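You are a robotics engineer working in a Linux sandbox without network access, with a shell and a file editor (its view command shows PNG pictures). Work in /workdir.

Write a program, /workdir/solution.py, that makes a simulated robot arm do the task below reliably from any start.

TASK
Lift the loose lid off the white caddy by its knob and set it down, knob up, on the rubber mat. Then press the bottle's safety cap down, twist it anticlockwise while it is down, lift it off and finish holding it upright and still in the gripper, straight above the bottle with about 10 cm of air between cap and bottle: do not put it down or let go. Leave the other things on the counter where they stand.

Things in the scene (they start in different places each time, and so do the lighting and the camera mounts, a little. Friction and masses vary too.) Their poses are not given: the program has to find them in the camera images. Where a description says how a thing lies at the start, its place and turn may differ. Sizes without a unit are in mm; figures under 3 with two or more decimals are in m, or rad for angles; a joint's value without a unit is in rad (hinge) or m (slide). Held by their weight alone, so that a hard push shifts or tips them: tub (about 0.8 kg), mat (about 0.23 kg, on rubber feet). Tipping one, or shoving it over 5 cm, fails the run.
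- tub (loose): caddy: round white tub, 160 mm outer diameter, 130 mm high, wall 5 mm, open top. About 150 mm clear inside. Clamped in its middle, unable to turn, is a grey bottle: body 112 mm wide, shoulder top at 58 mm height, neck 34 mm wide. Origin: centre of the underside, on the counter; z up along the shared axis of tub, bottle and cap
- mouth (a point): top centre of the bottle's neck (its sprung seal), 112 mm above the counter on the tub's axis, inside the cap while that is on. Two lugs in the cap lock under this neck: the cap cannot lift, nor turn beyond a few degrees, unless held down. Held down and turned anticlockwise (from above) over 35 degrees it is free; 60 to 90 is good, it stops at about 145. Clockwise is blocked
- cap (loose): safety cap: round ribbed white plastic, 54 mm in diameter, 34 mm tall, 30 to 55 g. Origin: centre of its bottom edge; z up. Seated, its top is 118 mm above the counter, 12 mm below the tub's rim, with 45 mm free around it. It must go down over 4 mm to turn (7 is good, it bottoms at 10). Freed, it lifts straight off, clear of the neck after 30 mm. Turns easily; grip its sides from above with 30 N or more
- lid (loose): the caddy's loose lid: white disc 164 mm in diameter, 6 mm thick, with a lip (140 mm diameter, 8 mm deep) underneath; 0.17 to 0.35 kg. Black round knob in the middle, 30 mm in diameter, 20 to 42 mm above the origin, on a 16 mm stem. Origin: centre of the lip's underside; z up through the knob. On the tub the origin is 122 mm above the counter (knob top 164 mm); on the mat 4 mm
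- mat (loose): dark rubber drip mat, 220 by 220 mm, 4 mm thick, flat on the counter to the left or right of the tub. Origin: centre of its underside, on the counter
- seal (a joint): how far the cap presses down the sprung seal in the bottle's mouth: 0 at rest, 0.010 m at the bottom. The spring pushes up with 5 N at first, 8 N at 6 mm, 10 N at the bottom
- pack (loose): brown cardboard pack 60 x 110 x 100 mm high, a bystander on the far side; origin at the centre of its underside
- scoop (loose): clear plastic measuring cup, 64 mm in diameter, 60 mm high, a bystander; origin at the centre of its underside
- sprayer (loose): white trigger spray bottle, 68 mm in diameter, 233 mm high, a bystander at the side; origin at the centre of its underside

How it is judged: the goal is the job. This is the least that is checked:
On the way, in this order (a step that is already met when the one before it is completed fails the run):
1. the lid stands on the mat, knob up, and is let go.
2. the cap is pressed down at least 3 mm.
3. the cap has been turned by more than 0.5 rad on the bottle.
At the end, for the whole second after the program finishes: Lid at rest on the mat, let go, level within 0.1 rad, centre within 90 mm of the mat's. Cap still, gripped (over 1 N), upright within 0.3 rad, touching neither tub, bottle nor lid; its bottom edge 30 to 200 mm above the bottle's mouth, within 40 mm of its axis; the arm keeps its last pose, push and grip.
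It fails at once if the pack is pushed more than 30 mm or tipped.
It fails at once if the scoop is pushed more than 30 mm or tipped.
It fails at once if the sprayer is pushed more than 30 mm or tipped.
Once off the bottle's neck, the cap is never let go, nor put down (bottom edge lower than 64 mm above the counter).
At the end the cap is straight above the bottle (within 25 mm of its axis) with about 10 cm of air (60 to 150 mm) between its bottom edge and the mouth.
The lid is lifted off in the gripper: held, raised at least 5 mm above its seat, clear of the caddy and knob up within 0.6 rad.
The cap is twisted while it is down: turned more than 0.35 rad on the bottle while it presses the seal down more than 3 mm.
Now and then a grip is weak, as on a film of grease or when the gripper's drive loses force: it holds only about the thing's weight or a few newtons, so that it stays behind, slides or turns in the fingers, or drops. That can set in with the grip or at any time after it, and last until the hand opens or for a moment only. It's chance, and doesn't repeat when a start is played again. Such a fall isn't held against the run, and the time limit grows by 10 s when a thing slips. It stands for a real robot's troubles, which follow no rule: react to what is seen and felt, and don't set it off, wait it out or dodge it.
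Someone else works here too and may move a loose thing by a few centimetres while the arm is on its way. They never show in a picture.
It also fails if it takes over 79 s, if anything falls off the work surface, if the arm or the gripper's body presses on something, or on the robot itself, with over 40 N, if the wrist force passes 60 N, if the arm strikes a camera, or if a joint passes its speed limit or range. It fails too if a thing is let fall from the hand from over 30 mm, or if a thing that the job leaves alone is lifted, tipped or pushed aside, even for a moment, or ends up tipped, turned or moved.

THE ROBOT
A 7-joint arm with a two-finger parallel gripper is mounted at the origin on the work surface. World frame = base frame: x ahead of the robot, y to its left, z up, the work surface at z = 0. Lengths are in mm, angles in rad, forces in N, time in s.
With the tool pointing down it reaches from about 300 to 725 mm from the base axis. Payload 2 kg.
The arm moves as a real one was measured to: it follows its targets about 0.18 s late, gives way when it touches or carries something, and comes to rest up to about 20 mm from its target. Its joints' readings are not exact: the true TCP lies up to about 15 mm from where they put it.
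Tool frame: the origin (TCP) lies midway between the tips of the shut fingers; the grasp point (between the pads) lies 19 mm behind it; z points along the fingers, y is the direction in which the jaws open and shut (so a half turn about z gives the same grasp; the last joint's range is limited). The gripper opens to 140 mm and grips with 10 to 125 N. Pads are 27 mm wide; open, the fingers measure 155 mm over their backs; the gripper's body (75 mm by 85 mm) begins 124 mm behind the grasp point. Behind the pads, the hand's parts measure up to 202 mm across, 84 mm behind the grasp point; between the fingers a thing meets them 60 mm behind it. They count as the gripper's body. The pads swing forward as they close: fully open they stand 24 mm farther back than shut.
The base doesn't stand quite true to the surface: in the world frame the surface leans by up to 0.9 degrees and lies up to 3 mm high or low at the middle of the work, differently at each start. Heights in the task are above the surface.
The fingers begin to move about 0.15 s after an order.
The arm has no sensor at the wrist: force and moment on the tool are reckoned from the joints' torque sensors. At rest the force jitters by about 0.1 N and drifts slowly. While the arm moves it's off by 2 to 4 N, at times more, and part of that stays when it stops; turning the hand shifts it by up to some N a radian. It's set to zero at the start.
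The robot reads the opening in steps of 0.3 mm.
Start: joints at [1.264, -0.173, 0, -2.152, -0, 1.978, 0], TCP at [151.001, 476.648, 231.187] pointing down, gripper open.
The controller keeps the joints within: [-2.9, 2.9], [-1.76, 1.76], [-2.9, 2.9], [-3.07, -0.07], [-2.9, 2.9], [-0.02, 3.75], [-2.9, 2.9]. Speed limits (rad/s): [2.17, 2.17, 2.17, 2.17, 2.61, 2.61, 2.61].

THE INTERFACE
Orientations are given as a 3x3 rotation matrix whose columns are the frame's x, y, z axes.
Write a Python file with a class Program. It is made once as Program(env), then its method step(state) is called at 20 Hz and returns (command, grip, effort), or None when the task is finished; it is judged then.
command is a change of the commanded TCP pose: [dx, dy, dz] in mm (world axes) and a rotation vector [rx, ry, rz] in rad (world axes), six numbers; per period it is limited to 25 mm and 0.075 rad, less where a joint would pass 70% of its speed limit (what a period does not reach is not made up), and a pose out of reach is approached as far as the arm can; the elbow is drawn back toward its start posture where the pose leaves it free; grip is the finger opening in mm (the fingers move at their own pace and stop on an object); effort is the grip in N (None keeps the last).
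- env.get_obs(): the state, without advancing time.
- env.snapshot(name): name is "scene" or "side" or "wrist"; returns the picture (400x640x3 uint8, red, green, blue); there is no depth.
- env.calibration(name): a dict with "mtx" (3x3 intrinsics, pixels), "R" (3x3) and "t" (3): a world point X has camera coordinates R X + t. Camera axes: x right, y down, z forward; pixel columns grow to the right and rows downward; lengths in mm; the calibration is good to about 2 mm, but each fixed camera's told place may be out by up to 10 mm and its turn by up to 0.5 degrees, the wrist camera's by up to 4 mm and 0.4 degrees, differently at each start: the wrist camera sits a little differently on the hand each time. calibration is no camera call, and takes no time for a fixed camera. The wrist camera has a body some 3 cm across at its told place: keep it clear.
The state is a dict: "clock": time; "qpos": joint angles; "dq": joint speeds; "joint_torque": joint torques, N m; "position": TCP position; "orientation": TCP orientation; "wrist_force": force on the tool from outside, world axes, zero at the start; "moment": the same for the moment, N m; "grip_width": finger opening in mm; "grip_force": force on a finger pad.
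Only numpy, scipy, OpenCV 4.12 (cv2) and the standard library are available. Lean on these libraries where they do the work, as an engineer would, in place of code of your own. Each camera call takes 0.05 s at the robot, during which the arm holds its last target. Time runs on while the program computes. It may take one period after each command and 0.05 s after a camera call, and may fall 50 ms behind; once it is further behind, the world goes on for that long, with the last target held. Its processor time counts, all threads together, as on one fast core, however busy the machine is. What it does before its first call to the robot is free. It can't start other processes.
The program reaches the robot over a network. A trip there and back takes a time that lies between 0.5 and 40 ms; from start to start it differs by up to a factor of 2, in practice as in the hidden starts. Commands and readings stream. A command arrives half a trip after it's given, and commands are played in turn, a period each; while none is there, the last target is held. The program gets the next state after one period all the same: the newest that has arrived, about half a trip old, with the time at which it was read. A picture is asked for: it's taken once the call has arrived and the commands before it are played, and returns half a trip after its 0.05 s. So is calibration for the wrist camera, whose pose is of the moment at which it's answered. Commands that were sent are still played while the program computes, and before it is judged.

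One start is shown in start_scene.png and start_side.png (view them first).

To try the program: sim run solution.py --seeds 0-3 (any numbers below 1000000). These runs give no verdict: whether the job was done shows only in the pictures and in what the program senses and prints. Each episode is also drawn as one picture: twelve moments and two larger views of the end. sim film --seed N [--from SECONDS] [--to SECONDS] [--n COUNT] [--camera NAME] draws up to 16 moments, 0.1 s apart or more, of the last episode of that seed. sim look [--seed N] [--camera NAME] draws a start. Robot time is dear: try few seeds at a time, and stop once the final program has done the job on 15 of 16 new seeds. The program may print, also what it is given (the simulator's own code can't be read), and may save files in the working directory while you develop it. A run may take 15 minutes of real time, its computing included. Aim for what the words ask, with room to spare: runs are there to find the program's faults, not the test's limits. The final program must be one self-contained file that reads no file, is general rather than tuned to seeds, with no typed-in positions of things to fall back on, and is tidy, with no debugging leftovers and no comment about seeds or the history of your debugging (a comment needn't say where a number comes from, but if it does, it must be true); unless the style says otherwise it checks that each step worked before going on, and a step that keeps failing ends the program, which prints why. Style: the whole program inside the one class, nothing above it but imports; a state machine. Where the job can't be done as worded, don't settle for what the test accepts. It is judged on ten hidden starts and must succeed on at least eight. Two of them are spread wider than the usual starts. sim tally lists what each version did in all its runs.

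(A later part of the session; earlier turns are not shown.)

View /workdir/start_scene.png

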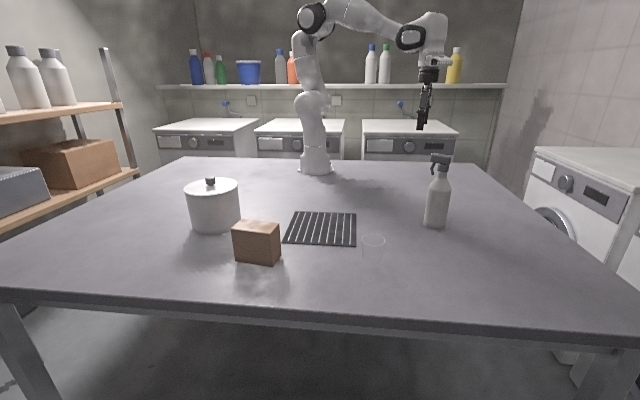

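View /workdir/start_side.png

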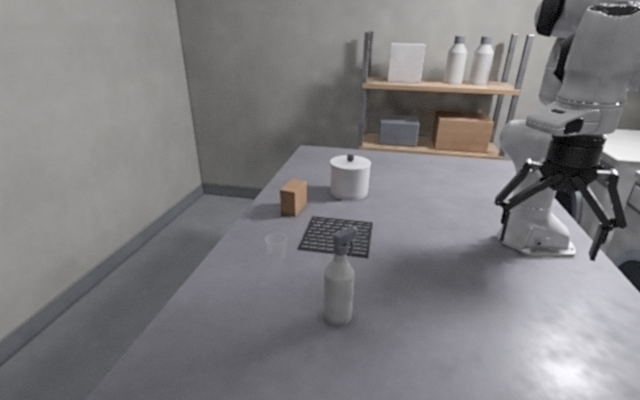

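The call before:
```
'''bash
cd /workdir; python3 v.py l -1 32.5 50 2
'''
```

```text
32.54  p [587.6 159.3 165.4] e [-3.4 -1.2  1.4] c [6.9 6.1 3.1] r [-2.  8. -4.] F [ 5.7 -5.1 -0.9] Mz -0.27 t7 0.04 w 79.9 g 0
32.64  p [588.5 159.5 166.3] e [-2.6 -0.9  2.3] c [6.7 6.1 1.7] r [-3. 10. -4.] F [ 5.5 -5.8 -0.3] Mz -0.26 t7 0.08 w 79.9 g 0
32.74  p [589.5 159.8 166.9] e [-1.5 -0.6  2.9] c [6.1 5.9 0.5] r [-3. 12. -4.] F [ 5.3 -5.1  0. ] Mz -0.27 t7 0.10 w 79.9 g 0
32.84  p [590.6 160.2 166.8] e [-0.4 -0.3  3. ] c [ 5.2  5.6 -0.3] r [-3. 12. -3.] F [ 4.6 -5.3  0.5] Mz -0.22 t7 0.21 w 79.9 g 0
33.01  p [592.3 160.8 165.4] e [1.3 0.3 3.2] c [ 3.2  5.  -1. ] r [-3. 11. -2.] F [ 4.5 -5.2  1.1] Mz -0.21 t7 0.11 w 79.9 g 0
33.11  p [593.  161.  164.4] e [2.  0.5 5.3] c [ 2.1  4.7 -3.3] r [-3. 10. -1.] F [ 4.6 -5.   1.5] Mz -0.22 t7 0.10 w 79.9 g 0
33.21  p [593.1 161.  162.9] e [2.1 0.6 8.4] c [ 1.5  4.5 -6.5] r [-3.  9. -1.] F [ 5.2 -4.9  1.5] Mz -0.24 t7 0.07 w 79.9 g 0
33.31  p [592.5 160.9 160.6] e [ 1.5  0.4 11.9] c [  1.7   4.5 -10.2] r [-2.  5. -0.] F [ 5.8 -4.6  1.4] Mz -0.28 t7 -0.00 w 79.9 g 0
33.41  p [591.6 160.7 157.3] e [ 0.6  0.2 15.2] c [  2.4   4.7 -14.2] r [-0. -0. -0.] F [ 6.3 -4.6  1.3] Mz -0.30 t7 0.01 w 79.9 g 0
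33.51  p [590.3 160.4 152.7] e [-0.7 -0.1 18. ] c [  3.8   5.  -17.9] r [ 1. -8. -0.] F [ 5.4 -4.1  0.5] Mz -0.24 t7 0.13 w 79.9 g 0
33.61  p [589.8 160.3 147.1] e [-1.2 -0.1 20.1] c [  4.6   5.1 -21.1] r [  3. -13.  -0.] F [ 5.9 -4.8  0.4] Mz -0.27 t7 0.03 w 79.9 g 0
33.71  p [591.  160.7 140.1] e [-0.1  0.3 20.8] c [  3.5   4.6 -23.1] r [  3. -14.  -0.] F [ 6.2 -4.6  0.2] Mz -0.28 t7 0.01 w 79.9 g 0
33.81  p [592.  161.1 131.3] e [ 1.   0.7 19.4] c [  2.3   4.1 -22.8] r [  2. -12.  -0.] F [ 5.7 -4.6  1. ] Mz -0.24 t7 0.07 w 79.9 g 0
33.91  p [592.4 161.3 121.7] e [ 1.4  0.9 16.5] c [  1.5   3.7 -20.6] r [  1. -10.  -0.] F [ 5.6 -5.8  1.5] Mz -0.24 t7 0.06 w 79.9 g 0
34.01  p [592.3 161.4 112.3] e [ 1.3  0.9 12.8] c [  1.3   3.4 -17.2] r [ 0. -8. -0.] F [ 5.7 -5.2  0.1] Mz -0.25 t7 0.07 w 79.9 g 0
34.11  p [591.9 161.3 104. ] e [0.9 0.8 9. ] c [  1.5   3.3 -13.1] r [-0. -7. -0.] F [ 5.7 -4.7  0.5] Mz -0.26 t7 0.10 w 79.9 g 0
34.21  p [591.3 161.1  97.2] e [0.3 0.7 5.3] c [ 2.   3.3 -9. ] r [-1. -5. -0.] F [ 5.5 -4.8 -0. ] Mz -0.25 t7 0.05 w 79.9 g 0
34.31  p [590.8 160.9  92.1] e [-0.2  0.5  1.9] c [ 2.5  3.4 -4.9] r [-1. -4. -0.] F [ 6.2 -4.8  0.1] Mz -0.29 t7 0.00 w 79.9 g 0
34.41  p [590.5 160.8  88.9] e [-0.5  0.3 -1.1] c [ 2.9  3.4 -1.2] r [-1. -3. -0.] F [ 6.8 -5.3 -0. ] Mz -0.31 t7 0.01 w 79.9 g 0
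34.51  p [590.3 160.6  87.4] e [-0.7  0.2 -2.6] c [3.3 3.5 1. ] r [-1. -2.  0.] F [ 6.3 -5.4  0.7] Mz -0.29 t7 0.02 w 79.9 g 0
34.61  p [590.5 160.6  87.3] e [-0.6  0.1 -2.7] c [3.3 3.5 1.8] r [-1. -1.  0.] F [ 6.3 -5.2  0.9] Mz -0.30 t7 0.03 w 79.9 g 0
34.71  p [590.7 160.6  87.3] e [-0.3  0.2 -2.7] c [3.1 3.4 2.4] r [-1. -0.  0.] F [ 6.3 -5.   1.1] Mz -0.29 t7 0.02 w 79.9 g 0
34.81  p [590.8 160.6  87.3] e [-0.3  0.2 -2.7] c [3.1 3.4 3. ] r [-1. -0.  0.] F [ 6.3 -5.1  1.1] Mz -0.30 t7 0.09 w 79.9 g 0
34.91  p [590.8 160.6  87.4] e [-0.2  0.1 -2.6] c [3.2 3.4 3.6] r [-1.  0.  0.] F [ 6.3 -5.1  1. ] Mz -0.29 t7 -0.00 w 79.9 g 0
35.01  p [590.8 160.5  87.3] e [-0.3  0.1 -2.7] c [3.2 3.5 4.3] r [-0.  0.  0.] F [ 6.4 -5.   0.9] Mz -0.30 t7 0.03 w 79.9 g 0
35.11  p [590.8 160.5  87.3] e [-0.2  0.  -2.7] c [3.3 3.5 4.9] r [-0.  0.  0.] F [ 6.4 -5.   0.9] Mz -0.30 t7 0.00 w 79.9 g 0
35.21  p [590.8 160.4  87.3] e [-0.2 -0.  -2.7] c [3.3 3.6 5.6] r [-0.  0.  0.] F [ 6.3 -5.   0.8] Mz -0.31 t7 0.08 w 79.9 g 0
35.31  p [590.8 160.4  87.3] e [-0.2 -0.  -2.7] c [3.4 3.6 6.2] r [0. 0. 0.] F [ 6.2 -5.   0.9] Mz -0.30 t7 0.06 w 79.9 g 0
35.41  p [590.8 160.4  87.3] e [-0.2 -0.1 -2.7] c [3.4 3.7 6.8] r [0. 0. 0.] F [ 6.3 -5.1  0.9] Mz -0.29 t7 -0.02 w 79.9 g 0
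35.51  p [590.8 160.3  87.3] e [-0.2 -0.1 -2.7] c [3.4 3.7 7.5] r [0. 0. 0.] F [ 6.3 -5.1  0.7] Mz -0.29 t7 0.06 w 79.9 g 0
35.61  p [591.1 160.4  87.5] e [ 0.  -0.1 -2.5] c [3.2 3.7 7.9] r [0. 1. 0.] F [ 6.1 -5.3  0.6] Mz -0.29 t7 0.08 w 79.9 g 0
35.71  p [591.5 160.5  87.9] e [ 0.5 -0.  -2.1] c [2.7 3.6 8. ] r [0. 2. 0.] F [ 6.  -5.1  0.4] Mz -0.28 t7 0.00 w 79.9 g 0
35.81  p [591.9 160.5  88.4] e [ 0.9  0.1 -1.6] c [2.1 3.6 7.9] r [0. 3. 0.] F [ 5.5 -5.3  0.4] Mz -0.25 t7 0.08 w 79.9 g 0
35.91  p [592.3 160.6  89. ] e [ 1.2  0.1 -1. ] c [1.5 3.4 7.7] r [-0.  4.  0.] F [ 5.3 -5.5  0.4] Mz -0.25 t7 0.05 w 79.9 g 0
36.01  p [592.5 160.6  89.4] e [ 1.5  0.2 -0.6] c [0.9 3.4 7.4] r [-0.  4.  0.] F [ 5.3 -5.4  0.8] Mz -0.25 t7 0.06 w 79.9 g 0
36.11  p [592.6 160.6  89.8] e [ 1.6  0.2 -0.2] c [0.4 3.3 7.1] r [-0.  5.  0.] F [ 5.5 -5.4  0.7] Mz -0.25 t7 0.02 w 79.9 g 0
36.27  p [592.7 160.6  90. ] e [1.7 0.2 0. ] c [-0.1  3.3  6.9] r [-0.  5.  0.] F [ 5.8 -5.2  0.7] Mz -0.26 t7 0.00 w 79.9 g 0
36.38  p [592.7 160.7  90. ] e [1.7 0.2 0. ] c [-0.5  3.2  6.8] r [-0.  5.  0.] F [ 5.7 -5.3  0.6] Mz -0.27 t7 0.01 w 79.9 g 0
36.48  p [592.7 160.7  90. ] e [1.7 0.2 0. ] c [-0.9  3.2  6.8] r [-0.  5.  1.] F [ 5.7 -5.2  0.4] Mz -0.27 t7 -0.00 w 59.7 g 0
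36.58  p [593.1 161.4  91.2] e [2.1 0.9 1.2] c [-1.8  2.3  5.5] r [-2.  7.  1.] F [ 5.6 -5.3 -0.5] Mz -0.27 t7 0.03 w 51.8 g 59
36.67  p [593.2 161.4  91.3] e [2.2 0.9 1.3] c [-2.4  2.1  5.1] r [-2.  7.  1.] F [ 5.4 -5.1 -1. ] Mz -0.25 t7 -0.00 w 51.8 g 59
36.77  p [593.2 161.4  91.3] e [2.2 0.9 1.3] c [-2.9  1.8  4.8] r [-2.  7.  1.] F [ 5.3 -5.  -1.2] Mz -0.26 t7 -0.03 w 51.8 g 59
36.88  p [593.2 161.4  91.3] e [2.2 0.9 1.3] c [-3.4  1.6  4.5] r [-2.  7.  1.] F [ 5.3 -5.1 -1.1] Mz -0.25 t7 -0.04 w 51.8 g 59
36.98  p [593.2 161.4  91.3] e [2.1 0.9 1.3] c [-3.9  1.4  4.2] r [-2.  7.  1.] F [ 5.4 -4.9 -1. ] Mz -0.26 t7 -0.02 w 51.8 g 59
37.08  p [593.2 161.4  91.3] e [2.1 0.9 1.3] c [-4.4  1.2  3.9] r [-2.  7.  1.] F [ 5.5 -5.  -1. ] Mz -0.26 t7 -0.05 w 51.8 g 59
37.17  p [593.2 161.4  91.3] e [2.1 0.9 1.3] c [-4.9  1.   3.6] r [-2.  7.  1.] F [ 5.5 -5.  -0.9] Mz -0.26 t7 -0.10 w 51.8 g 59
37.34  p [593.1 161.3  91.2] e [-0.  -0.   1.4] c [-3.3  1.7  3.4] r [-2.  7.  1.] F [ 5.6 -5.  -0.7] Mz -0.26 t7 -0.04 w 51.8 g 59
37.44  p [593.1 161.3  91.2] e [-0.  -0.   2.8] c [-3.8  1.5  2.1] r [-2.  7.  1.] F [ 5.7 -5.1 -0.7] Mz -0.26 t7 -0.06 w 51.8 g 59
37.54  p [593.1 161.3  91.2] e [-0.  -0.   4.2] c [-3.7  1.5  0.7] r [-2.  7.  1.] F [ 5.7 -5.1 -0.4] Mz -0.26 t7 -0.11 w 51.8 g 59
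37.64  p [592.9 161.2  91.1] e [-0.3 -0.1  5.4] c [-3.5  1.6 -0.6] r [-2.  6.  1.] F [ 5.6 -5.3  0.1] Mz -0.27 t7 -0.07 w 51.8 g 59
37.74  p [592.6 161.1  90.7] e [-0.6 -0.3  6.5] c [-3.   1.8 -1.6] r [-1.  5.  2.] F [ 5.4 -5.5  0.9] Mz -0.26 t7 -0.11 w 51.8 g 59
37.84  p [592.5 161.1  90.6] e [-0.6 -0.3  7.8] c [-2.9  1.9 -3. ] r [-1.  5.  2.] F [ 5.4 -5.4  2.8] Mz -0.26 t7 -0.10 w 51.8 g 60
37.94  p [592.5 161.1  90.6] e [-0.6 -0.3  9.2] c [-2.7  1.9 -4.3] r [-1.  5.  2.] F [ 5.3 -5.4  3.1] Mz -0.26 t7 -0.14 w 51.8 g 60
38.04  p [592.5 161.1  90.6] e [-0.6 -0.3 10.6] c [-2.5  2.  -5.7] r [-1.  5.  1.] F [ 5.2 -5.4  3.8] Mz -0.26 t7 -0.12 w 51.8 g 60
38.14  p [592.5 161.1  90.6] e [-0.6 -0.3 11.9] c [-2.4  2.1 -7.1] r [-1.  5.  2.] F [ 5.1 -5.6  4.5] Mz -0.26 t7 -0.12 w 51.8 g 60
38.24  p [592.5 161.1  90.5] e [-0.7 -0.3 13.3] c [-2.2  2.1 -8.5] r [-1.  5.  2.] F [ 5.  -5.7  5.4] Mz -0.25 t7 -0.17 w 51.8 g 60
38.34  p [592.4 161.1  90.4] e [-0.7 -0.3 14.6] c [-2.   2.2 -9.7] r [-1.  5.  2.] F [ 5.7 -5.5  5.6] Mz -0.27 t7 -0.23 w 51.8 g 60
38.44  p [592.4 161.1  90. ] e [-0.7 -0.3 15.5] c [ -1.8   2.3 -10.7] r [-1.  4.  2.] F [ 5.8 -5.6  6. ] Mz -0.27 t7 -0.22 w 51.8 g 60
38.54  p [592.4 161.1  89.2] e [-0.7 -0.3 16.2] c [ -1.6   2.3 -11.4] r [-1.  3.  2.] F [ 5.8 -5.3  6.2] Mz -0.28 t7 -0.21 w 51.8 g 60
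38.64  p [592.4 161.1  88.3] e [-0.8 -0.3 16.7] c [ -1.4   2.4 -11.8] r [-0.  2.  2.] F [ 5.3 -5.2  6.4] Mz -0.26 t7 -0.26 w 51.8 g 60
38.74  p [592.4 161.1  87.4] e [-0.8 -0.3 17.2] c [ -1.2   2.5 -12.3] r [-0.  1.  2.] F [ 5.4 -5.1  6.8] Mz -0.28 t7 -0.18 w 51.8 g 60
38.84  p [592.3 161.1  86.6] e [-0.8 -0.3 17.8] c [ -0.9   2.5 -13. ] r [ 0. -0.  2.] F [ 5.1 -5.5  7.1] Mz -0.26 t7 -0.24 w 51.8 g 60
38.94  p [592.3 161.1  86. ] e [-0.9 -0.3 18.5] c [ -0.7   2.6 -13.7] r [ 0. -1.  2.] F [ 5.7 -5.   7.2] Mz -0.29 t7 -0.25 w 51.8 g 60
39.04  p [592.3 161.1  85.3] e [-0.9 -0.3 19.2] c [ -0.5   2.7 -14.4] r [ 1. -2.  2.] F [ 5.4 -4.9  7.8] Mz -0.27 t7 -0.26 w 51.8 g 60
39.14  p [592.2 161.1  84.7] e [-0.9 -0.3 20. ] c [ -0.2   2.7 -15.2] r [ 1. -3.  2.] F [ 5.2 -4.3  8.2] Mz -0.26 t7 -0.26 w 51.8 g 60
39.24  p [592.2 161.1  84.1] e [-0.9 -0.3 20.8] c [  0.    2.8 -16. ] r [ 1. -4.  2.] F [ 5.1 -4.5  8.4] Mz -0.25 t7 -0.29 w 51.8 g 60
39.34  p [592.2 161.1  83.4] e [-1.  -0.3 21.6] c [  0.3   2.9 -16.8] r [ 1. -4.  2.] F [ 5.3 -4.3  8.6] Mz -0.26 t7 -0.28 w 51.8 g 60
39.44  p [592.1 161.1  82.9] e [-1.  -0.3 22.4] c [  0.6   2.9 -17.6] r [ 1. -5.  2.] F [ 5.6 -4.6  9. ] Mz -0.27 t7 -0.32 w 51.8 g 60
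39.54  p [592.1 161.1  82.3] e [-1.1 -0.3 23.2] c [  0.9   3.  -18.4] r [ 2. -6.  2.] F [ 5.7 -4.3  9.3] Mz -0.27 t7 -0.29 w 51.8 g 60
39.64  p [592.1 161.1  81.7] e [-1.1 -0.3 24.1] c [  1.2   3.1 -19.3] r [ 2. -7.  2.] F [ 5.9 -4.   9.7] Mz -0.26 t7 -0.36 w 51.8 g 60
39.74  p [592.  161.   81.2] e [-1.1 -0.3 25. ] c [  1.5   3.2 -20.1] r [ 2. -7.  2.] F [ 5.9 -4.1 10.1] Mz -0.28 t7 -0.28 w 51.8 g 60
39.84  p [592.  161.1  80.6] e [-1.1 -0.3 25.7] c [  1.7   3.2 -20.9] r [ 2. -7.  2.] F [ 5.4 -3.9 10.5] Mz -0.27 t7 -0.36 w 51.8 g 60
39.94  p [592.1 161.1  80.1] e [-1.1 -0.3 26.7] c [  1.9   3.3 -21.8] r [ 2. -8.  2.] F [ 4.1 -4.4 12.6] Mz -0.25 t7 -0.31 w 51.8 g 60
40.04  p [592.1 161.1  80.1] e [-1.1 -0.3 28. ] c [  2.2   3.3 -23.2] r [ 2. -8.  2.] F [ 4.2 -4.4 13.2] Mz -0.26 t7 -0.36 w 51.8 g 61
40.14  p [592.1 161.1  80.1] e [-1.  -0.3 29.4] c [  2.4   3.4 -24.6] r [ 2. -8.  2.] F [ 3.9 -4.5 13.1] Mz -0.25 t7 -0.38 w 51.8 g 61
40.24  p [592.1 161.1  80.1] e [-1.  -0.2 29.5] c [  2.6   3.4 -24.6] r [ 2. -7.  2.] F [ 3.4 -4.6 13.7] Mz -0.24 t7 -0.35 w 51.8 g 61
40.34  p [592.1 161.1  80.1] e [-1.  -0.2 29.4] c [  2.9   3.5 -24.6] r [ 2. -7.  2.] F [ 3.  -4.8 14. ] Mz -0.24 t7 -0.38 w 51.8 g 61
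40.44  p [592.2 161.1  80.1] e [-1.  -0.2 29.4] c [  3.1   3.5 -24.6] r [ 2. -7.  2.] F [ 2.7 -4.8 14.4] Mz -0.24 t7 -0.35 w 51.8 g 61
40.54  p [592.2 161.1  80.1] e [-1.  -0.2 29.4] c [  3.3   3.6 -24.6] r [ 2. -7.  2.] F [ 2.3 -4.9 15. ] Mz -0.24 t7 -0.42 w 51.8 g 61
40.64  p [592.2 161.1  80.1] e [-0.9 -0.2 29.4] c [  3.5   3.6 -24.6] r [ 2. -7.  2.] F [ 2.  -4.9 15.5] Mz -0.24 t7 -0.39 w 51.8 g 61
40.81  p [592.2 161.1  80. ] e [-0.9 -0.2 29.4] c [  3.7   3.7 -24.6] r [ 2. -7.  6.] F [ 1.5 -5.1 16.2] Mz -0.23 t7 -0.39 w 51.8 g 61
40.91  p [592.2 161.1  80. ] e [-0.9 -0.2 29.4] c [  3.9   3.7 -24.6] r [ 2. -7. 20.] F [ 1.2 -5.2 16.6] Mz -0.23 t7 -0.53 w 51.8 g 61
41.01  p [592.3 161.1  80. ] e [-0.9 -0.2 29.4] c [  4.1   3.8 -24.5] r [ 2. -7. 43.] F [ 0.9 -5.3 17.1] Mz -0.24 t7 -0.64 w 51.8 g 61
41.11  p [592.4 161.2  80. ] e [-0.7 -0.1 29.4] c [  4.2   3.7 -24.6] r [ 2. -6. 66.] F [ 1.3 -4.8 16.6] Mz -0.30 t7 -0.71 w 51.8 g 61
41.21  p [593.4 161.6  80.1] e [ 0.2  0.2 29.4] c [  3.2   3.3 -24.6] r [ 1. -3. 89.] F [ 1.6 -4.7 16. ] Mz -0.31 t7 -0.67 w 51.8 g 61
41.31  p [594.2 162.   80.1] e [ 1.   0.6 29.4] c [  2.2   2.8 -24.6] r [  0.  -1. 109.] F [ 1.5 -4.6 16.3] Mz -0.32 t7 -0.72 w 51.8 g 61
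41.41  p [594.8 162.4  80.1] e [ 1.6  1.1 29.5] c [  1.2   2.1 -24.7] r [ -1.   2. 127.] F [ 1.4 -3.4 15.9] Mz -0.34 t7 -0.72 w 51.8 g 61
41.51  p [595.1 163.1  80.2] e [ 2.   1.8 29.5] c [  0.5   1.1 -24.7] r [ -1.   3. 142.] F [ 0.5 -3.  15.2] Mz -0.28 t7 -0.63 w 51.8 g 61
41.61  p [595.3 163.9  80.2] e [ 2.2  2.6 29.6] c [ -0.3  -0.3 -24.7] r [ -2.   4. 154.] F [ 1.3 -2.8 15.2] Mz -0.31 t7 -0.65 w 51.8 g 61
41.71  p [595.4 164.8  80.2] e [ 2.2  3.4 29.5] c [ -0.9  -1.9 -24.7] r [ -3.   5. 164.] F [ 0.7 -2.2 15.1] Mz -0.26 t7 -0.56 w 51.8 g 61
41.81  p [595.4 165.6  80.2] e [ 2.2  4.3 29.6] c [ -1.4  -3.8 -24.8] r [ -5.   5. 171.] F [ 0.9 -2.1 14.9] Mz -0.26 t7 -0.54 w 51.8 g 61
41.91  p [595.2 166.5  80.3] e [ 2.1  5.1 29.6] c [ -1.7  -5.8 -24.8] r [ -7.   4. 175.] F [ 1.2 -1.3 15.3] Mz -0.27 t7 -0.60 w 51.8 g 61
42.01  p [594.9 167.4  80.3] e [ 1.8  6.  29.6] c [ -1.9  -8.1 -24.8] r [-10.   3. 177.] F [ 0.1 -0.9 15.4] Mz -0.22 t7 -0.54 w 51.8 g 61
42.11  p [594.6 168.3  80.3] e [ 1.4  6.9 29.7] c [ -1.9 -10.4 -24.8] r [-12.   2. 177.] F [-0.6 -0.1 16. ] Mz -0.22 t7 -0.55 w 51.8 g 61
42.21  p [594.1 169.1  80.3] e [ 0.9  7.7 29.7] c [ -1.7 -12.7 -24.9] r [-15.   1. 173.] F [-1.1  1.  16. ] Mz -0.22 t7 -0.51 w 51.8 g 61
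42.31  p [593.6 169.7  80.4] e [ 0.4  8.3 29.7] c [ -1.3 -14.7 -24.9] r [-17.   0. 167.] F [-2.1  0.4 16.4] Mz -0.14 t7 -0.46 w 51.8 g 61
42.41  p [593.4 169.6  80.4] e [ 0.3  8.2 29.8] c [ -1.2 -16.  -24.9] r [-19.  -0. 159.] F [-2.4  1.7 16.1] Mz -0.15 t7 -0.47 w 51.8 g 61
42.51  p [593.6 168.9  80.5] e [ 0.4  7.6 29.8] c [ -1.4 -16.8 -25. ] r [-18.  -0. 147.] F [-2.4  2.4 16.1] Mz -0.12 t7 -0.33 w 51.8 g 61
42.61  p [593.8 168.   80.5] e [ 0.6  6.7 29.8] c [ -1.8 -17.4 -25. ] r [-15.   1. 132.] F [-2.9  2.9 15.9] Mz -0.12 t7 -0.42 w 51.8 g 61
42.71  p [594.  167.   80.4] e [ 0.9  5.6 29.8] c [ -2.2 -17.7 -24.9] r [-12.   2. 116.] F [-3.1  3.6 15.3] Mz -0.15 t7 -0.42 w 51.8 g 61
42.81  p [594.3 165.9  80.4] e [ 1.1  4.5 29.7] c [ -2.7 -17.7 -24.9] r [-8.  4. 99.] F [-4.1  5.  15.8] Mz -0.18 t7 -0.50 w 51.8 g 61
42.91  p [594.5 164.8  80.3] e [ 1.4  3.4 29.7] c [ -3.3 -17.5 -24.9] r [-5.  5. 80.] F [-4.5  4.5 15.5] Mz -0.15 t7 -0.46 w 51.8 g 61
43.01  p [594.8 163.7  80.3] e [ 1.6  2.4 29.7] c [ -3.9 -17.1 -24.8] r [-3.  5. 61.] F [-5.4  4.4 15.6] Mz -0.12 t7 -0.39 w 51.8 g 61
43.11  p [595.  162.9  80.3] e [ 1.8  1.5 29.6] c [ -4.6 -16.7 -24.8] r [-2.  6. 41.] F [-6.   3.8 16.2] Mz -0.09 t7 -0.33 w 51.8 g 61
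43.21  p [595.1 162.3  80.3] e [ 2.   0.9 29.6] c [ -5.2 -16.4 -24.8] r [-1.  6. 21.] F [-6.4  4.1 16.4] Mz -0.12 t7 -0.39 w 51.8 g 61
43.31  p [595.2 162.   80.3] e [ 2.1  0.6 29.6] c [ -5.7 -16.2 -24.8] r [-1.  6.  0.] F [-6.5  4.2 17. ] Mz -0.15 t7 -0.44 w 51.8 g 61
43.41  p [595.1 161.9  80.3] e [ 2.   0.6 29.6] c [ -6.1 -16.3 -24.8] r [ -1.   6. -15.] F [-6.9  4.4 16.4] Mz -0.15 t7 -0.46 w 51.8 g 61
43.51  p [595.  161.9  80.3] e [ 1.9  0.5 29.6] c [ -6.5 -16.4 -24.8] r [ -1.   6. -22.] F [-7.   4.2 16.6] Mz -0.16 t7 -0.49 w 51.8 g 61
43.61  p [595.  161.9  80.3] e [ 1.9  0.5 29.6] c [ -6.9 -16.5 -24.8] r [ -1.   6. -23.] F [-6.9  4.2 16.5] Mz -0.15 t7 -0.43 w 51.8 g 61
43.71  p [595.  161.9  80.3] e [ 1.9  0.5 29.6] c [ -7.4 -16.6 -24.8] r [ -1.   6. -23.] F [-6.8  4.2 16.5] Mz -0.14 t7 -0.25 w 51.8 g 61
43.88  p [595.  161.8  80.3] e [ 1.9  0.5 27.6] c [ -7.8 -16.7 -22.8] r [ -1.   6. -23.] F [-6.9  4.8 16.6] Mz -0.17 t7 -0.25 w 51.8 g 61
43.98  p [595.1 161.8  80.3] e [ 1.9  0.5 25.6] c [ -8.3 -16.8 -20.8] r [ -1.   6. -22.] F [-7.   5.  15.9] Mz -0.15 t7 -0.08 w 51.8 g 61
44.08  p [595.1 161.7  80.3] e [ 1.9  0.4 23.7] c [ -8.8 -16.8 -18.8] r [ -1.   6. -22.] F [-6.8  5.3 14.9] Mz -0.11 t7 0.01 w 51.8 g 61
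44.17  p [595.1 161.5  80.3] e [ 2.   0.2 21.7] c [ -9.3 -16.7 -16.9] r [ -1.   6. -22.] F [-5.3  5.8 13.4] Mz -0.10 t7 0.07 w 51.8 g 61
44.27  p [595.4 160.8  80.4] e [ 2.2 -0.6 19.7] c [-10.1 -15.8 -14.9] r [ -0.   6. -21.] F [-4.5  5.6 12.2] Mz -0.07 t7 0.18 w 51.8 g 60
44.38  p [595.6 159.9  80.4] e [ 2.5 -1.5 17.7] c [-10.9 -14.6 -12.9] r [  1.   6. -20.] F [-4.7  5.3 11. ] Mz -0.05 t7 0.23 w 51.8 g 60
44.48  p [595.8 159.1  80.4] e [ 2.7 -2.3 15.8] c [-11.7 -13.3 -10.9] r [  2.   7. -19.] F [-4.5  5.3  9.8] Mz -0.05 t7 0.32 w 51.8 g 60
44.58  p [595.9 158.5  80.4] e [ 2.8 -2.9 13.8] c [-12.5 -12.1  -8.9] r [  3.   7. -16.] F [-3.9  5.1  9. ] Mz -0.04 t7 0.34 w 51.8 g 60
44.67  p [595.9 158.   80.4] e [ 2.8 -3.3 11.8] c [-13.2 -10.8  -6.9] r [  4.   7. -13.] F [-3.4  4.9  8.2] Mz -0.02 t7 0.35 w 51.8 g 60
44.77  p [595.9 157.6  80.8] e [ 2.7 -3.8 10.1] c [-13.8  -9.5  -5.3] r [  5.   7. -10.] F [-3.1  4.6  7.6] Mz 0.01 t7 0.33 w 51.8 g 60
44.88  p [595.8 157.2  81.8] e [ 2.6 -4.2  9.2] c [-14.3  -8.1  -4.3] r [ 6.  7. -8.] F [-2.2  3.9  7. ] Mz 0.03 t7 0.38 w 51.8 g 60
44.98  p [595.6 156.8  83.2] e [ 2.4 -4.6  8.5] c [-14.7  -6.6  -3.7] r [ 7.  7. -6.] F [-1.4  3.6  5.9] Mz 0.03 t7 0.40 w 51.8 g 60
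45.08  p [595.4 156.5  84.6] e [ 2.3 -4.8  8. ] c [-15.1  -5.3  -3.1] r [ 8.  6. -4.] F [-1.1  2.6  5.3] Mz 0.06 t7 0.47 w 51.8 g 60
45.17  p [595.4 156.5  85.9] e [ 2.2 -4.9  7.2] c [-15.6  -4.   -2.4] r [ 8.  6. -2.] F [-0.9  2.   4.6] Mz 0.08 t7 0.44 w 51.8 g 60
45.27  p [595.3 156.5  87.1] e [ 2.1 -4.9  6.4] c [-16.   -2.8  -1.6] r [ 8.  5. -0.] F [-0.7  1.6  3.9] Mz 0.08 t7 0.38 w 51.8 g 60
45.38  p [595.3 156.5  88.3] e [ 2.1 -4.9  5.6] c [-16.5  -1.7  -0.8] r [7. 4. 1.] F [-0.8  1.3  3.8] Mz 0.08 t7 0.39 w 51.8 g 60
45.48  p [595.2 156.5  89.4] e [ 2.  -4.9  4.8] c [-16.9  -0.5   0. ] r [7. 3. 3.] F [-0.6  0.7  3.2] Mz 0.09 t7 0.37 w 51.8 g 60
45.58  p [594.8 156.4  90.5] e [ 1.6 -5.   3.8] c [-16.9   0.8   1. ] r [7. 1. 4.] F [-0.5  0.4  2.9] Mz 0.07 t7 0.29 w 51.8 g 60
45.67  p [593.  156.1  90.7] e [-0.1 -5.3  2. ] c [-15.2   2.3   2.8] r [ 7. -4.  5.] F [-0.8  0.1  2. ] Mz 0.05 t7 0.29 w 51.8 g 60
45.77  p [591.6 156.   90.7] e [-1.5 -5.3  0.1] c [-13.6   3.6   4.7] r [ 8. -8.  6.] F [-0.3  0.   1.2] Mz 0.05 t7 0.20 w 51.8 g 60
45.88  p [590.8 156.2  90.8] e [-2.3 -5.1 -1.9] c [-12.2   4.7   6.7] r [  8. -10.   6.] F [-0.7  0.   0.8] Mz 0.01 t7 0.19 w 51.8 g 60
45.98  p [590.  156.6  90.9] e [-3.1 -4.8 -3.8] c [-10.7   5.5   8.6] r [  8. -12.   6.] F [-0.9 -0.2 -0.4] Mz 0.01 t7 0.17 w 51.8 g 60
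46.08  p [589.3 157.5  91. ] e [-3.8 -3.9 -5.7] c [-9.2  5.6 10.5] r [  7. -13.   6.] F [-0.9 -0.2 -0.9] Mz 0.03 t7 0.12 w 51.8 g 59
46.17  p [589.  159.1  91.3] e [-4.2 -2.2 -7.3] c [-7.8  4.6 12.2] r [  5. -13.   6.] F [-1.6 -1.2 -1.1] Mz 0.07 t7 0.18 w 51.8 g 59
46.27  p [588.5 159.5  91.9] e [-4.7 -1.8 -8.8] c [-6.2  4.6 13.6] r [  5. -14.   5.] F [-1.7 -1.  -1.4] Mz 0.07 t7 0.07 w 51.8 g 59
46.44  p [588.5 159.6  94.1] e [ -4.6  -1.8 -10.1] c [-5.2  5.  16.1] r [  5. -12.   5.] F [-2.9 -1.1 -2. ] Mz 0.07 t7 0.04 w 51.8 g 59
46.54  p [588.6 159.5  95.8] e [ -4.3  -1.7 -18.5] c [-4.4  5.4 25.7] r [  5. -11.   6.] F [-2.8 -1.3 -2.1] Mz 0.08 t7 0.07 w 51.8 g 59
46.64  p [588.8 159.5  98.5] e [ -3.9  -1.6 -31.5] c [-3.7  5.7 39.9] r [  5. -10.   6.] F [-2.5 -1.  -2.5] Mz 0.05 t7 -0.03 w 51.8 g 59
46.74  p [589.1 159.6 105.2] e [ -3.1  -1.4 -43.9] c [-3.5  6.  53.8] r [  5. -10.   6.] F [-2.7 -1.1 -3.2] Mz 0.07 t7 -0.08 w 51.8 g 59
46.84  p [589.4 161.2 118.2] e [ -2.5   0.4 -51.3] c [-3.4  4.3 62.6] r [  3. -10.   7.] F [-2.3  0.3 -2.5] Mz 0.02 t7 -0.16 w 51.8 g 59
46.94  p [590.1 162.9 137.4] e [ -1.5   2.3 -51.3] c [-3.8  2.  64. ] r [ 1. -9.  7.] F [-2.8  0.7 -2.5] Mz 0.02 t7 -0.19 w 51.8 g 59
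47.04  p [590.7 163.8 160.5] e [ -0.6   3.3 -43.8] c [-4.3  0.3 58. ] r [ 0. -5.  7.] F [-2.8  1.4 -2. ] Mz -0.02 t7 -0.24 w 51.8 g 59
47.14  p [591.  163.7 184.1] e [ -0.1   3.2 -30.4] c [-4.6 -0.3 45.8] r [-0. -0.  8.] F [-2.6  1.5  0.3] Mz -0.04 t7 -0.34 w 51.8 g 59
47.24  p [590.8 162.9 205.1] e [ -0.2   2.4 -12.9] c [-4.4 -0.1 28.5] r [-1.  4.  8.] F [-3.2  0.9 -0.4] Mz 0.01 t7 -0.33 w 51.8 g 59
47.34  p [590.6 161.9 220.7] e [-0.5  1.4  2.7] c [-4.   0.5 11.8] r [-2.  7.  8.] F [-3.4  0.3  1.1] Mz 0.04 t7 -0.33 w 51.8 g 59
47.44  p [590.6 161.1 228.8] e [-0.4  0.7 10.8] c [-4.   1.   2.1] r [-2.  9.  6.] F [-2.9  0.4  0.1] Mz 0.03 t7 -0.30 w 51.8 g 59
47.54  p [590.5 160.5 230. ] e [-0.5  0.  12. ] c [-3.8  1.6 -0.5] r [-2.  8.  4.] F [-2.8  0.1 -1.5] Mz 0.04 t7 -0.33 w 51.8 g 59
47.64  p [589.9 159.9 229.2] e [-1.1 -0.5 11.2] c [-3.   2.3 -1.1] r [-1.  5.  3.] F [-2.6  0.1 -1.1] Mz 0.03 t7 -0.25 w 51.8 g 59
47.74  p [589.7 159.7 227.8] e [-1.3 -0.8  9.8] c [-2.4  2.7 -1.1] r [-0.  3.  1.] F [-3.2  0.1 -0.2] Mz 0.04 t7 -0.23 w 51.8 g 59
47.84  p [589.4 159.7 226. ] e [-1.6 -0.8  8. ] c [-1.7  2.9 -0.8] r [ 0. -0.  0.] F [-2.9  0.1 -0. ] Mz 0.04 t7 -0.31 w 51.8 g 59
47.94  p [589.1 159.7 224.3] e [-2.  -0.8  6.3] c [-1.   3.1 -0.6] r [ 1. -3. -1.] F [-2.1  0.2  0. ] Mz 0.03 t7 -0.32 w 51.8 g 59
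48.04  p [588.8 159.7 222.8] e [-2.2 -0.8  4.8] c [-0.2  3.2 -0.3] r [ 2. -5. -1.] F [-1.8  0.2  0.2] Mz 0.02 t7 -0.34 w 51.8 g 59
48.14  p [588.5 159.8 221.5] e [-2.5 -0.7  3.5] c [0.7 3.4 0.2] r [ 2. -7. -1.] F [-2.8 -0.  -0. ] Mz 0.04 t7 -0.29 w 51.8 g 59
48.24  p [588.3 159.8 220.4] e [-2.7 -0.7  2.4] c [1.5 3.5 0.6] r [ 3. -9. -1.] F [-2.8 -0.1  0.2] Mz 0.05 t7 -0.29 w 51.8 g 59
48.34  p [588.2 159.7 219.6] e [-2.9 -0.7  1.6] c [2.4 3.7 1. ] r [  3. -10.  -1.] F [-2.9 -0.2  0.3] Mz 0.05 t7 -0.33 w 51.8 g 59
48.44  p [588.1 159.7 219. ] e [-3.  -0.8  1. ] c [3.2 3.9 1.3] r [  3. -11.  -1.] F [-2.6 -0.1  0.3] Mz 0.04 t7 -0.28 w 51.8 g 59
48.54  p [588.  159.7 218.7] e [-3.  -0.8  0.7] c [3.9 4.1 1.4] r [  3. -12.  -1.] F [-2.7 -0.2  0.3] Mz 0.05 t7 -0.26 w 51.8 g 59
48.64  p [588.  159.7 218.7] e [-3.  -0.8  0.7] c [4.7 4.3 1.3] r [  3. -12.  -0.] F [-2.6 -0.1  0.3] Mz 0.04 t7 -0.29 w 51.8 g 59
48.74  p [588.  159.7 218.7] e [-3.  -0.8  0.7] c [5.4 4.5 1.1] r [  3. -12.  -0.] F [-2.6 -0.   0.5] Mz 0.04 t7 -0.29 w 51.8 g 59
48.84  p [588.  159.7 218.7] e [-3.  -0.8  0.7] c [6.1 4.7 0.9] r [  3. -12.  -0.] F [-2.6  0.   0.5] Mz 0.05 t7 -0.34 w 51.8 g 59
```

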